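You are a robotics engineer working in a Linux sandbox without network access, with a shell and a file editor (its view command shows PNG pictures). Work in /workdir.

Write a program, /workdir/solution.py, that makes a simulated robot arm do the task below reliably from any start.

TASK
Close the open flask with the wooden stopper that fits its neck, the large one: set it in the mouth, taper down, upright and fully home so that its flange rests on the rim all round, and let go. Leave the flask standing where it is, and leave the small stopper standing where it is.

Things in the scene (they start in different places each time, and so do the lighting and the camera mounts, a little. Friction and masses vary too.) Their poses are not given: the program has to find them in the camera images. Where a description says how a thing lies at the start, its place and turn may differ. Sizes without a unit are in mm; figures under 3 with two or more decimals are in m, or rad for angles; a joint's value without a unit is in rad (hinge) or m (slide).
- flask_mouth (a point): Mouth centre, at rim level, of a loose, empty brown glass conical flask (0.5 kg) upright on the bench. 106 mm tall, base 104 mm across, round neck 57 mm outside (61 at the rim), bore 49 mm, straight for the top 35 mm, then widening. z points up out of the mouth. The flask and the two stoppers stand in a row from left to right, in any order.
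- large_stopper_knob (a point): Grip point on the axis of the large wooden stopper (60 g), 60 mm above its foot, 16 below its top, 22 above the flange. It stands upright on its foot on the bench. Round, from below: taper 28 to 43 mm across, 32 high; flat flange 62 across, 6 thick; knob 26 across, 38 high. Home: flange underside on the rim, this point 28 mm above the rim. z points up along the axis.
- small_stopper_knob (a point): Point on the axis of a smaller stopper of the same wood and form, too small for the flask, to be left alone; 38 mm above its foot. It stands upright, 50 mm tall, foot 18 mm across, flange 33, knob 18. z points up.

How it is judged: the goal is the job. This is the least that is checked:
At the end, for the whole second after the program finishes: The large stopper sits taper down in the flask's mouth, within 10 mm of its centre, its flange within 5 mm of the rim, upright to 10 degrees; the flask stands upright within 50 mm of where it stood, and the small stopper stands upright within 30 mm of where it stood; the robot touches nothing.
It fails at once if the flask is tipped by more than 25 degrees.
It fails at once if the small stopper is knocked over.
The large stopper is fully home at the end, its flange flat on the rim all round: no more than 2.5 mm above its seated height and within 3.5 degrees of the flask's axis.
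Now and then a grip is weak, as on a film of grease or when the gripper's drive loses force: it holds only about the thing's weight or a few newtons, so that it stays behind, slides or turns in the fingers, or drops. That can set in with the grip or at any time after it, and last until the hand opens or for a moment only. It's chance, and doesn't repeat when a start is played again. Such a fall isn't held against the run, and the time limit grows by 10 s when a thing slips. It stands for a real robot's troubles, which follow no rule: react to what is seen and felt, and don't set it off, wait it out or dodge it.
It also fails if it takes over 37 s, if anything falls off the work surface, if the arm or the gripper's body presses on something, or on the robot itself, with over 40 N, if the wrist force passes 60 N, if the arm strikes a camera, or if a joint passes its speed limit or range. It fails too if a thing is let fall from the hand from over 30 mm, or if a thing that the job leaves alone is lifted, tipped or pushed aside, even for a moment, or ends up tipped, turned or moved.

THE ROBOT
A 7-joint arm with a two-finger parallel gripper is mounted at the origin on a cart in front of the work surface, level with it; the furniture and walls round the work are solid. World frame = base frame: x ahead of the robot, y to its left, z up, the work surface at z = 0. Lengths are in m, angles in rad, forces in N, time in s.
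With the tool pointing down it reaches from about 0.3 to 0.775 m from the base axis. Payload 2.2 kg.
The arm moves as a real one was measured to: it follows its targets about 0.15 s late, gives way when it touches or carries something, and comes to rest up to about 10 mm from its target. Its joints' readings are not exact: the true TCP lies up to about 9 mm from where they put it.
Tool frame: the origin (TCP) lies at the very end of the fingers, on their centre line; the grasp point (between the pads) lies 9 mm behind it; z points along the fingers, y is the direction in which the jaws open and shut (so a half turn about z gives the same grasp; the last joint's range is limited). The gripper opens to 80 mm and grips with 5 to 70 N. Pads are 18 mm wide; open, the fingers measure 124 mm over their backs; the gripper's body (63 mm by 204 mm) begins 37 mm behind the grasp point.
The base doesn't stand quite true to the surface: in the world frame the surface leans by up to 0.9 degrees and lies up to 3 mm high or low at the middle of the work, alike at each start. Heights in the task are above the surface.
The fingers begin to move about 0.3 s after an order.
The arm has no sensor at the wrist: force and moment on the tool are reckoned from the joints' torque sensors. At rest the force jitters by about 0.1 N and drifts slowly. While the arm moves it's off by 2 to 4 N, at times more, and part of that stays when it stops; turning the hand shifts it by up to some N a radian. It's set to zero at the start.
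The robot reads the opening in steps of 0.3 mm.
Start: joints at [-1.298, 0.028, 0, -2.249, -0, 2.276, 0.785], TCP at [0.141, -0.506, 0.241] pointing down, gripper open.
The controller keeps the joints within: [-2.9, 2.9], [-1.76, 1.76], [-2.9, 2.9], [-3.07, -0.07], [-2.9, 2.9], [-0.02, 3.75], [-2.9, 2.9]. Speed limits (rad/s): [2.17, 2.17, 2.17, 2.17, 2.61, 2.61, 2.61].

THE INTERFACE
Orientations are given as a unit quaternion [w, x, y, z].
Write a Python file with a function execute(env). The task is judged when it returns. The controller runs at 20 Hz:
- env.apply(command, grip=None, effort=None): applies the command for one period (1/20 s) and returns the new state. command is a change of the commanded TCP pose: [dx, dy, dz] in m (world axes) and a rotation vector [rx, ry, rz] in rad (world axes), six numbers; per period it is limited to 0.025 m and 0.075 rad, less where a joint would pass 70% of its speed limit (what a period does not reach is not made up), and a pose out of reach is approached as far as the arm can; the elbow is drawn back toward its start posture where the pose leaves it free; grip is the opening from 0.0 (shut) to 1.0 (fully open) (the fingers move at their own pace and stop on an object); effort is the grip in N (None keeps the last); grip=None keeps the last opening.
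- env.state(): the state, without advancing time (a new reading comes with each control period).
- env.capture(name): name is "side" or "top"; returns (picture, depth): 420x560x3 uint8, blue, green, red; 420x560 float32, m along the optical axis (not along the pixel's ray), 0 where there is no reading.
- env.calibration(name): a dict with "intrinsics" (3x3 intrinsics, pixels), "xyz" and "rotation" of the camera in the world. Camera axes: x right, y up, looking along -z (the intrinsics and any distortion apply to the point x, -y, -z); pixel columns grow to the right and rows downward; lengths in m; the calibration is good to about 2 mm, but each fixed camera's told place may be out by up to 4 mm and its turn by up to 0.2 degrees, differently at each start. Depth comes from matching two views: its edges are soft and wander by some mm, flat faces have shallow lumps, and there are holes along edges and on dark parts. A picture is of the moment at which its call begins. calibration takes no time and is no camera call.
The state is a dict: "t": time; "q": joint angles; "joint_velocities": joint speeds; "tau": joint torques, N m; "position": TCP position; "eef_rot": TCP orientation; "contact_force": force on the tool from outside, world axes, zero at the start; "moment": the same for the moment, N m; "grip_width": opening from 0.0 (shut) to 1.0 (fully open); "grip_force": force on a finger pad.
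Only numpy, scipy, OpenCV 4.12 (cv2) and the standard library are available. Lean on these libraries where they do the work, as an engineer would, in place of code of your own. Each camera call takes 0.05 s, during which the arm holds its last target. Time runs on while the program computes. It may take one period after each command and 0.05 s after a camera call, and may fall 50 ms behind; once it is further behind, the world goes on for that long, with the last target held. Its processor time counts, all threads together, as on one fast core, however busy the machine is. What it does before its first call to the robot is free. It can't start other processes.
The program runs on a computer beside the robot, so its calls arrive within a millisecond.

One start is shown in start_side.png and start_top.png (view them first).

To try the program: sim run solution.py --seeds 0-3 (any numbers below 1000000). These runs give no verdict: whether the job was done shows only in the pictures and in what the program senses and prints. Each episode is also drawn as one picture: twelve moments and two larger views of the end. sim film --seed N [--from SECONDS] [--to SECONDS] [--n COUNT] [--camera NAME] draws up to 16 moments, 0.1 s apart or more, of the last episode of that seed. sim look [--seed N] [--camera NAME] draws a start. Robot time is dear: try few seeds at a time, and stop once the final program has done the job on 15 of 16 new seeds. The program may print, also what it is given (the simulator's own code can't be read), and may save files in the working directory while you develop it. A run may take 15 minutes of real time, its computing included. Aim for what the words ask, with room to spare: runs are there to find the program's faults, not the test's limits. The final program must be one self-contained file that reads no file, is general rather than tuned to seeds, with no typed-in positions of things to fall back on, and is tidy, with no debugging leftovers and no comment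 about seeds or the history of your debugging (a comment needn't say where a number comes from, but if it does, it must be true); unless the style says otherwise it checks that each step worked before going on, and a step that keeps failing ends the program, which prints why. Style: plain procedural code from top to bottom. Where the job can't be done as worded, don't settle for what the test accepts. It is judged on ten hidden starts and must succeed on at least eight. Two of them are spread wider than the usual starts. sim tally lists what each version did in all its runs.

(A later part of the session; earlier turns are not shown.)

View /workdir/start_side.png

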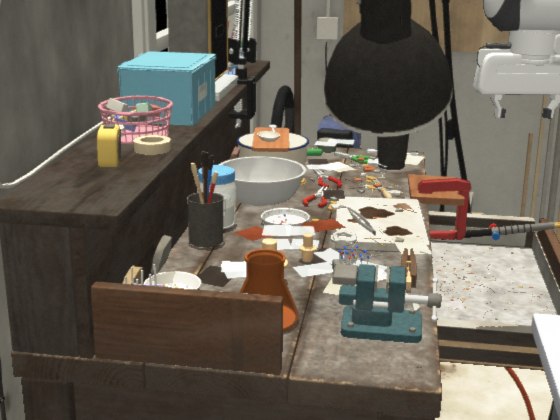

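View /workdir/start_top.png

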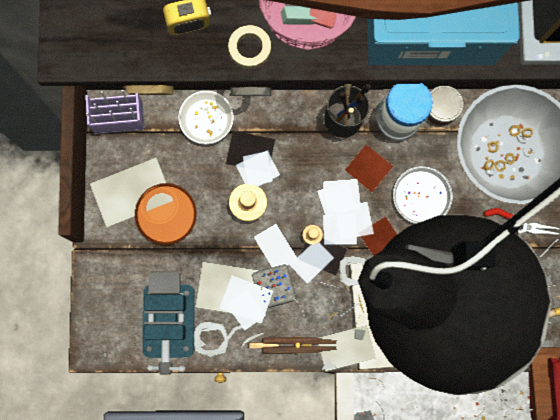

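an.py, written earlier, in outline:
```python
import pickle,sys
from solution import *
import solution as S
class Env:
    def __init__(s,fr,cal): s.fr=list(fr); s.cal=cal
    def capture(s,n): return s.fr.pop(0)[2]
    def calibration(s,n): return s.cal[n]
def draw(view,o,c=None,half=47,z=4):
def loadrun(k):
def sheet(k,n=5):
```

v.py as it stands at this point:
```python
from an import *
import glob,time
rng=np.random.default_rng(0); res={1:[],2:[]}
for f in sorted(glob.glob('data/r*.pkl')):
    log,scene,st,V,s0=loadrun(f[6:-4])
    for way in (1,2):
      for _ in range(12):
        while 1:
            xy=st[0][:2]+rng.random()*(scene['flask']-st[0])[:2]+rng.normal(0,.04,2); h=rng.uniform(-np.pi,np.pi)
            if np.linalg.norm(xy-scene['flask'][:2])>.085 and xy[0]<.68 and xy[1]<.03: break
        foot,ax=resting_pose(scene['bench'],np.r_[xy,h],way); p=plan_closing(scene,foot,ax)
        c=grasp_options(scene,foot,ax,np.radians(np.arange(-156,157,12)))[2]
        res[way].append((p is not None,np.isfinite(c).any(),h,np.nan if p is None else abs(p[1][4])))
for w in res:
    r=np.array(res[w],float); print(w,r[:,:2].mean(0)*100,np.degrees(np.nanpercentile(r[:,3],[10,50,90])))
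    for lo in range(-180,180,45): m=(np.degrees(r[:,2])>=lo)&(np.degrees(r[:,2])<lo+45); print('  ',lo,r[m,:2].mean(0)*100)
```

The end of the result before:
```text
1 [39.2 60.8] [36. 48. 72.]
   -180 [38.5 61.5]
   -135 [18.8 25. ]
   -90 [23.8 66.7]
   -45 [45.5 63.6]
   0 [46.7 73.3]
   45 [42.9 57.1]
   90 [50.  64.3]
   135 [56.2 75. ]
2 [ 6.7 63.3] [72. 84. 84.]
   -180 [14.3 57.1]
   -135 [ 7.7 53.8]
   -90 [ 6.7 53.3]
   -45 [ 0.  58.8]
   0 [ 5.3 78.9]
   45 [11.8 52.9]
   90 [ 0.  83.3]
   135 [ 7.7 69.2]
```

```bash
cd /workdir; cat > v.py <<'E'
from an import *
import glob,time
ims=[]
for f in sorted(glob.glob('data/r*.pkl'))[:6]:
    log,scene,st,V,s0=loadrun(f[6:-4]); full=scene['distances']==0
    H=(full[:,:,:25]*np.arange(25)).max(2)
    im=cv2.applyColorMap((H*10).astype('u1'),cv2.COLORMAP_TURBO)[::-1,::-1]; im=cv2.resize(im,None,fx=6,fy=6,interpolation=0); ims.append(im)
    print(f,scene['flask']*1e3)
    sl=np.radians(np.arange(-96,97,12)); P,S_,c=grasp_options(scene,seat(scene),UP,sl); print('  place feasible yaws per slant',np.isfinite(c).reshape(len(sl),-1).sum(1))
    print('  reach',joints_for(P)[1].reshape(len(sl),-1).sum(1))
cv2.imwrite('pics/z.png',np.vstack([np.hstack(ims[:3]),np.hstack(ims[3:])]))
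E
python3 v.py
cat > drop.py <<'E'

# ---- forced drop, to exercise the recovery
_apply=_Env.apply; _st={'n':0,'held':0}
def _a(s,c,grip=None,effort=None):
    st=s.e.state()
    if st['grip_force']>10 and holds_knob(st): _st['held']+=1
    when=8+int(abs(s.e.calibration('top')['xyz'][1])*1e6)%26
    if _st['held']>=when and _st['n']<3:
        _st['n']+=1; grip=0.45 if _st['n']<3 else 0.0
        if _st['n']==1: print('forced drop at',round(st['t'],1),st['position']*1e3)
    return _apply(s,c,grip,effort)
_Env.apply=_a
E
cat solution.py harness.py drop.py > devdrop.py; sim run devdrop.py --seeds 20-23 | grep -v measure_flask
```

View /workdir/pics/z.png

```text
data/r3287497.pkl [ 479.1 -184.6    0.8]
  place feasible yaws per slant [ 1  1  1  2  2  6 13 14 14 14 14 12 11  8  5  2  0]
  reach [ 6  6  6  6  6  9 13 14 14 14 14 14 14 14 14 14 12]
data/r3298569.pkl [ 612.3 -264.4   -1. ]
  place feasible yaws per slant [ 0  0  0  0  1  8 13 14 14 14  9  2  1  1  1  1  1]
  reach [ 6  7  6  6  8 13 14 14 14 14 14 14 10  8  6  6  4]
data/r3318263.pkl [ 538.3 -246.5    2.4]
  place feasible yaws per slant [ 0  0  0  1  1  5 10 14 14 14 13 12  7  3  3  2  2]
  reach [ 7  7  7  7  7 11 14 14 14 14 14 14 14 14 10  8  8]
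data/r3322280.pkl [ 562.  -347.3    5.6]
  place feasible yaws per slant [0 0 0 0 0 2 2 2 7 8 9 6 4 3 2 2 2]
  reach [ 6  6  7  7  7 13 14 14 14 14 14 14  9  7  7  5  5]
data/r3354724.pkl [ 542.8 -260.6    3.2]
  place feasible yaws per slant [ 0  0  0  0  0  5  9 14 14 14 13 11  7  3  3  3  1]
  reach [ 7  7  7  7  7 12 14 14 14 14 14 14 14 12  9  8  7]
data/r3384921.pkl [569.2 -66.1   1.1]
  place feasible yaws per slant [ 2  5  5  5  5  8 12 14 14 14 14 14  9  6  5  3  3]
  reach [ 5  5  5  5  5  8 12 14 14 14 14 14 14 14 11 10  8]
seed 20: ran (16.85 s, 0.1 s of it while the program computed)
  peaks (forces smoothed over 0.04 s; joint_speed as a share of its limit): {'wrist_N': 2.91, 'joint_speed': 0.61}
  printed:
      0.3 survey flask [ 477.5 -249.     4.9] stopper [619.7 -93.2   5.3] corr [-5.4 -4.2 -0.4]
      2.5 plan_closing [619.7 -93.4  63.3][ 0. -0.] [ 477.5 -249.2  136.9][15.  0.][0.  2.3]
      9.1 pick_up offset [-4.2  1.6  1. ] w 25.5 f 7.7
     10.5 home_pose to home [  0.7  -1.4 -63. ][-0.2  0. ] in hand [1.5 1.7 2.1] F [-2.1 -3.1 -0.4]
     11.7 home_pose to home [ -2.8   1.1 -40.9][-0.   0.1] in hand [1.8 0.7 2.4] F [-3.  -1.2  0.4]
     14.6 open_hand None
     15.5 stopper_in_mouth err [-0.4 -1.5  0.2] tilt 0.7
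    the stopper is home
    key 3598022
seed 21: ran (13.56 s, 0.06 s of it while the program computed)
  peaks (forces smoothed over 0.04 s; joint_speed as a share of its limit): {'wrist_N': 2.91, 'joint_speed': 0.59}
  printed:
      0.4 survey flask [ 586.7 -132.3    7.3] stopper [ 613.  -272.7    6.5] corr [7.  5.2 8.8]
      2.5 plan_closing [ 612.8 -273.1   64.5][-30.   0.] [ 586.5 -132.7  139.3][0. 0.][0.  1.8]
    forced drop at 8.5 [ 611.1 -283.1   53. ]
    the stopper slipped out of the fingers; looking for the stopper
      9.7 open_hand None
     10.4 stopper_in_mouth None
     12.3 stopper_on_bench [ 637.  -297.7   18.7] axis [ 46.4 -75.1  46.9]
     12.3 plan_closing None
    stopped: there is no room to take the stopper where it is
    key 3524730
seed 22: ran (30.12 s, 0.27 s of it while the program computed)
  peaks (forces smoothed over 0.04 s; joint_speed as a share of its limit): {'wrist_N': 21.69, 'joint_speed': 0.59}
  printed:
      0.4 survey flask [ 600.3 -196.1    7.6] stopper [ 512.3 -261.2    7.1] corr [ 0.4 -3.3  4.9]
      2.5 plan_closing [ 512.2 -261.5   65.1][15.  -0.2] [ 600.1 -196.5  139.6][0. 0.][0.  1.7]
      8.9 pick_up offset [0.9 4.4 1.8] w 25.2 f 29.9
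    forced drop at 9.1 [ 511.9 -265.4  193.5]
    the stopper slipped out of the fingers; looking for the stopper
     10.3 open_hand None
     11.0 stopper_in_mouth err [-1.6  8.2 -0.4] tilt 30.2
     11.1 plan_closing [ 601.3 -175.8  135.8][77.3  5.9] [ 600.1 -196.5  139.6][ 45. -24.][5.  1.6]
    the fingers missed the knob; looking for the stopper
     17.0 open_hand None
    the flask has shifted
     17.9 stopper_in_mouth err [ 9.6 29.3 25.6] tilt 106.2
     18.0 plan_closing [ 574.9 -190.6  131.8][ 44.  -34.5] [ 583.2 -202.5  139.6][90. 72.][3.9 2. ]
    the fingers missed the knob; looking for the stopper
     24.0 open_hand None
    the flask has shifted
     24.9 stopper_in_mouth err [-9.6 39.6 19. ] tilt 71.7
     25.0 plan_closing [ 548.8 -171.   140.7][ 43.6 -36. ] [ 576.4 -193.4  139.6][90. 36.][1.2 1.2]
    the arm ran into something; looking for the stopper
     28.0 open_hand None
    the flask has shifted
     28.8 stopper_in_mouth err [ 7.5 32.9 25.5] tilt 106.1
    stopped: the stopper is not home after four attempts
    key 3571425
seed 23: ran (27.94 s, 0.49 s of it while the program computed)
  peaks (forces smoothed over 0.04 s; joint_speed as a share of its limit): {'wrist_N': 2.91, 'joint_speed': 0.56}
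  printed:
      0.5 survey flask [ 590.  -263.2    0.9] stopper [477.7  16.4   2.2] corr [-0.2 -2.3  0.5]
      2.6 plan_closing [477.7  16.2  60.2][45.  -0.2] [ 590.  -263.6  132.9][30.  0.][0.  0.9]
    forced drop at 9.2 [484.5  13.8 126.4]
    the stopper slipped out of the fingers; looking for the stopper
     10.4 open_hand None
     11.1 stopper_in_mouth None
     13.0 stopper_on_bench [484.3   5.8  14.4] axis [ 63.8 -61.   46.9]
     13.0 plan_closing [521.3 -29.6  41.6][-43.7  50. ] [ 590.  -263.6  132.9][-30. -12.][2.1 0.9]
     19.9 pick_up offset [1.3 2.4 0.4] w 25.2 f 29.5
     21.9 home_pose to home [  0.6  -5.3 -60.6][-0.1 -2.9] in hand [ 1.9  0.7 -1.9] F [-0.8  2.4 -1.3]
     23.1 home_pose to home [ -0.3   1.6 -40.2][0. 0.] in hand [ 1.2  0.2 -1.9] F [-2.2  3.3 -0.3]
     25.7 open_hand None
     26.6 stopper_in_mouth err [-0.2 -1.1  1. ] tilt 3.4
    the stopper is home
    key 3370104
seed 20 drawn, picture: /workdir/pics/film_23_20.png
seed 21 drawn, picture: /workdir/pics/film_23_21.png
seed 22 drawn, picture: /workdir/pics/film_23_22.png
seed 23 drawn, picture: /workdir/pics/film_23_23.png
4 run
```

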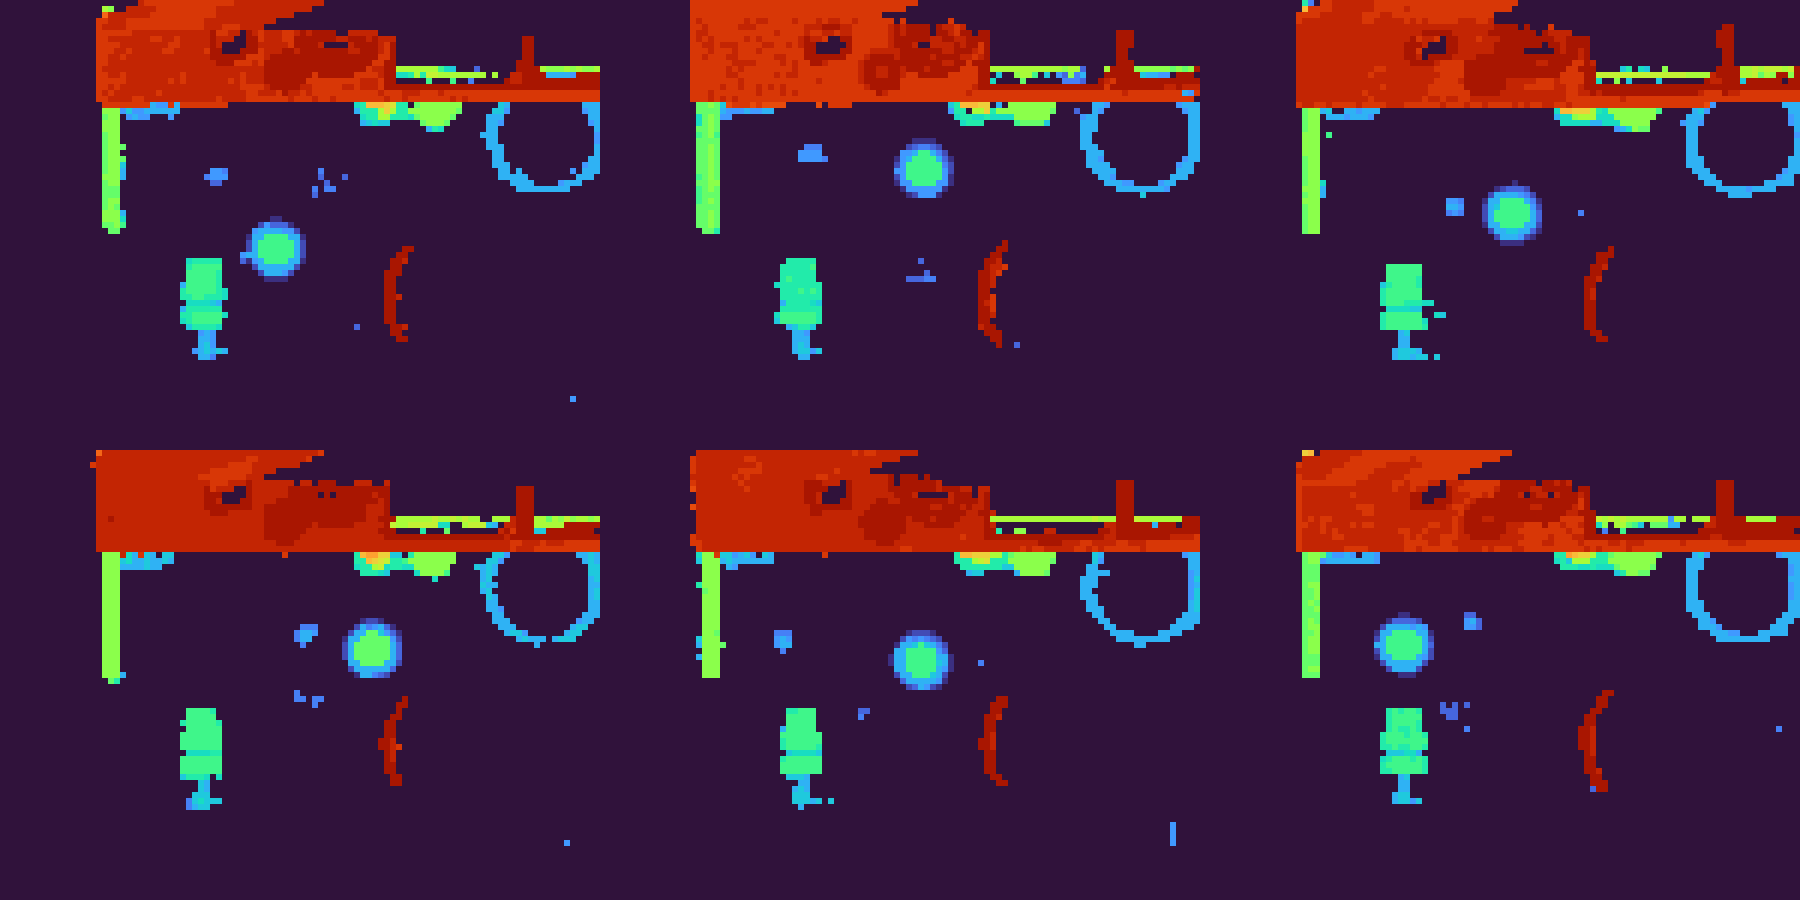

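```bash
cd /workdir; cat > v.py <<'E'
from an import *
log,scene,st,V,s0=loadrun(3571425); n=bench_normal(scene['bench']); a=[];b=[]
for v in [s0]+[x[2] for x in V[1:5]]:
    r=measure_stopper(v,seat(scene),n,np.eye(3)[:2]); c=project(v,mouth(scene))
    print(r and agreement(v,STOPPER,*r,'wood'))
    a.append(draw(v,round_outline(v,STOPPER,*r) if r else c[None],c)); b.append(draw({'picture':np.dstack([v['wood']*255,v['smooth']*90,v['brown']*255])},c[None],c))
    u,w=c.astype(int); print(cv2.cvtColor(v['picture'],cv2.COLOR_BGR2HSV)[w+12,u]*[1,100,1])
cv2.imwrite('pics/z.png',np.vstack([np.hstack(a),np.hstack(b)]))
trace(3598022,7.5,15,3)
E
python3 v.py
```

View /workdir/pics/z.png

View /workdir/pics/film_23_22.png

```text
None
[ 20.7  53.1 112. ]
0.3884228187919463
[ 22.   53.8 111.5]
0.46524064171123
[ 21.2  53.6 111. ]
0.5092250922509225
[ 20.2  52.5 102. ]
0.5257836198179979
[ 20.   51.9 104. ]
7.55 [624.4 -95.2  61.5] cmd-pos [1.5 1.6 0.5] F [-2.9 -2.1  0. ] w 57.8 f 0.0 0.0
7.70 [624.3 -95.1  61.5] cmd-pos [1.5 1.5 0.6] F [-2.6 -2.1 -0.3] w 44.4 f 0.0 0.0
7.85 [624.3 -95.1  61.4] cmd-pos [1.5 1.5 0.6] F [-2.7 -1.9  0. ] w 29.5 f 0.0 0.0
8.00 [624.4 -95.1  61.4] cmd-pos [1.5 1.5 0.6] F [-2.6 -2.   0. ] w 25.2 f 30.0 None
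8.15 [624.6 -95.2  61.6] cmd-pos [1.2 1.6 9.7] F [-1.9 -1.8 -0.7] w 25.5 f 8.5 None
8.30 [627.3 -95.6  65.9] cmd-pos [-1.6  2.  30.7] F [-3.9 -1.8 -2.1] w 25.5 f 7.7 None
8.45 [632.  -96.6  88.3] cmd-pos [-6.4  3.1 43. ] F [-2.2 -2.6 -2. ] w 25.5 f 7.7 None
8.60 [634.1 -97.2 127.4] cmd-pos [-8.6  3.8 38.5] F [-2.2 -2.1 -1.6] w 25.5 f 7.7 None
8.75 [632.4 -96.8 166.7] cmd-pos [-7.   3.4 24.6] F [-2.3 -2.   0.5] w 25.5 f 7.7 None
8.90 [629.3 -96.3 192.7] cmd-pos [-3.9  2.9  7.9] F [-2.5 -2.4  0.6] w 25.5 f 7.7 None
9.05 [627.5 -96.  200.6] cmd-pos [-2.1  2.6 -0. ] F [-1.8 -3.   0.3] w 25.5 f 7.7 None
9.20 [626.4 -96.5 199.8] cmd-pos [-8.2 -4.6  0.8] F [-2.1 -1.4 -0. ] w 25.5 f 7.7 None
9.35 [ 622.1 -104.   196.8] cmd-pos [-24.1 -18.5   3.7] F [-0.8 -0.8  1.3] w 25.5 f 7.7 None
9.50 [ 605.2 -127.3  192.6] cmd-pos [-36.1 -26.2   7.7] F [-1.4  0.1 -0.3] w 25.5 f 7.7 None
9.65 [ 574.9 -163.2  193.4] cmd-pos [-38.1 -24.7   6.8] F [-2.5 -1.7 -0.3] w 25.5 f 7.7 None
9.80 [ 539.8 -199.9  195.6] cmd-pos [-32.1 -19.1   4.4] F [-2.2 -3.1 -0. ] w 25.5 f 7.7 None
9.95 [ 507.9 -229.6  196.2] cmd-pos [-20.5 -10.9   3.8] F [-1.5 -3.9 -0.2] w 25.5 f 7.7 None
10.10 [ 486.4 -248.2  196.4] cmd-pos [-6.2 -0.1  3.5] F [-2.1 -3.7  0.1] w 25.5 f 7.7 None
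10.25 [ 479.  -252.8  196.9] cmd-pos [1.1 4.6 3. ] F [-2.1 -3.7  0.6] w 25.5 f 7.7 None
10.50 [ 479.5 -251.2  196.9] cmd-pos [0.6 3.  3. ] F [-2.1 -3.1 -0.4] w 25.5 f 7.7 None
10.65 [ 479.5 -251.2  196.8] cmd-pos [ 0.7  2.7 -1.7] F [-2.2 -3.   0. ] w 25.5 f 7.7 None
10.80 [ 478.5 -250.6  194.2] cmd-pos [ 2.1  1.2 -9.5] F [-2.7 -3.3  2. ] w 25.5 f 7.7 None
10.95 [ 476.2 -249.1  187.1] cmd-pos [  5.5  -1.4 -11.3] F [-2.6 -3.4  1.2] w 25.5 f 7.7 None
11.10 [ 476.4 -249.3  178. ] cmd-pos [ 7.1 -2.7 -5.1] F [-3.3 -3.6  1.3] w 25.5 f 7.7 None
11.25 [ 477.4 -250.   173.1] cmd-pos [ 7.9 -3.8 -1.1] F [-3.  -2.9  1. ] w 25.5 f 7.7 None
11.40 [ 479.4 -250.9  173.4] cmd-pos [ 7.2 -4.3 -0.8] F [-2.6 -3.6  0.6] w 25.5 f 7.7 None
11.65 [ 482.7 -252.6  174.5] cmd-pos [ 4.  -3.2 -1.9] F [-3.  -1.2  0.4] w 25.5 f 7.7 None
11.80 [ 482.8 -252.7  173.5] cmd-pos [ 3.5 -2.9 -5.3] F [-3.1 -2.3  0. ] w 25.5 f 7.7 None
11.95 [ 481.9 -252.3  170.3] cmd-pos [ 4.1 -3.2 -6.5] F [-2.9 -2.7  1.6] w 25.5 f 7.7 None
12.10 [ 480.9 -251.9  165.7] cmd-pos [ 5.1 -3.7 -6.6] F [-2.1 -3.6  1.2] w 25.5 f 7.7 None
12.25 [ 481.4 -252.2  161.1] cmd-pos [ 4.7 -3.4 -6.7] F [-2.4 -3.   1.8] w 25.5 f 7.7 None
12.40 [ 482.3 -252.8  156.5] cmd-pos [ 3.3 -2.5 -6.7] F [-3.2 -2.6  1.6] w 25.5 f 7.7 None
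12.55 [ 482.5 -253.3  151.5] cmd-pos [ 2.2 -1.5 -6.4] F [-2.1 -2.5  1.1] w 25.5 f 7.7 None
12.70 [ 481.4 -253.   146.7] cmd-pos [ 2.2 -0.9 -6. ] F [-2.2 -3.3  1.2] w 25.5 f 7.7 None
12.85 [ 480.4 -252.4  142.5] cmd-pos [ 2.7 -1.  -4.6] F [-2.3 -3.5  0.2] w 25.5 f 7.7 None
13.00 [ 479.8 -251.8  139.5] cmd-pos [ 3.2 -1.4 -2.4] F [-3.2 -2.8  0.2] w 25.5 f 7.7 None
13.15 [ 480.  -251.7  139.2] cmd-pos [ 3.1 -1.3 -4.2] F [-3.2 -2.8  0.9] w 25.5 f 7.7 None
13.30 [ 479.7 -251.6  137.8] cmd-pos [ 3.4 -1.4 -5.2] F [-2.6 -2.8  0.8] w 25.5 f 7.7 None
13.45 [ 479.5 -251.6  135.1] cmd-pos [ 3.6 -1.4 -5.1] F [-2.7 -2.7  1.9] w 25.5 f 7.7 None
13.60 [ 479.8 -251.6  133.2] cmd-pos [ 3.5 -1.4 -5.5] F [-3.9 -2.6  2.8] w 25.5 f 7.7 None
13.75 [ 479.9 -251.6  131.5] cmd-pos [ 3.4 -1.4 -5.7] F [-2.1 -2.8  2.7] w 25.5 f 7.7 None
13.90 [ 479.8 -251.5  129.5] cmd-pos [ 3.4 -1.4 -3.9] F [-2.7 -3.1  1.9] w 25.5 f 7.7 None
14.05 [ 479.8 -251.6  128.9] cmd-pos [ 3.5 -1.3 -3.3] F [-3.  -3.1  1.7] w 25.2 f 30.0 0.75
14.20 [ 479.8 -251.6  128.9] cmd-pos [ 3.4 -1.3 -3.4] F [-3.  -3.3  2. ] w 25.2 f 30.0 0.75
14.35 [ 479.8 -251.5  128.7] cmd-pos [ 3.5 -1.4 -3.2] F [-2.5 -2.4  1.3] w 31.3 f 0.0 0.75
14.50 [ 479.6 -251.7  128.5] cmd-pos [ 3.7 -1.3 -2.9] F [-2.2 -2.9  1.5] w 45.6 f 0.0 0.75
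14.65 [ 479.6 -251.6  128.4] cmd-pos [ 3.6 -1.4 -1.8] F [-2.3 -2.7  1.5] w 58.4 f 0.0 None
14.80 [ 479.7 -251.6  128.5] cmd-pos [ 3.5 -1.3 12.7] F [-3.1 -2.6  0.6] w 59.9 f 0.0 None
14.95 [ 484.3 -253.8  135.3] cmd-pos [-1.2  0.9 30.8] F [-2.1 -2.4 -1.4] w 59.9 f 0.0 None
```

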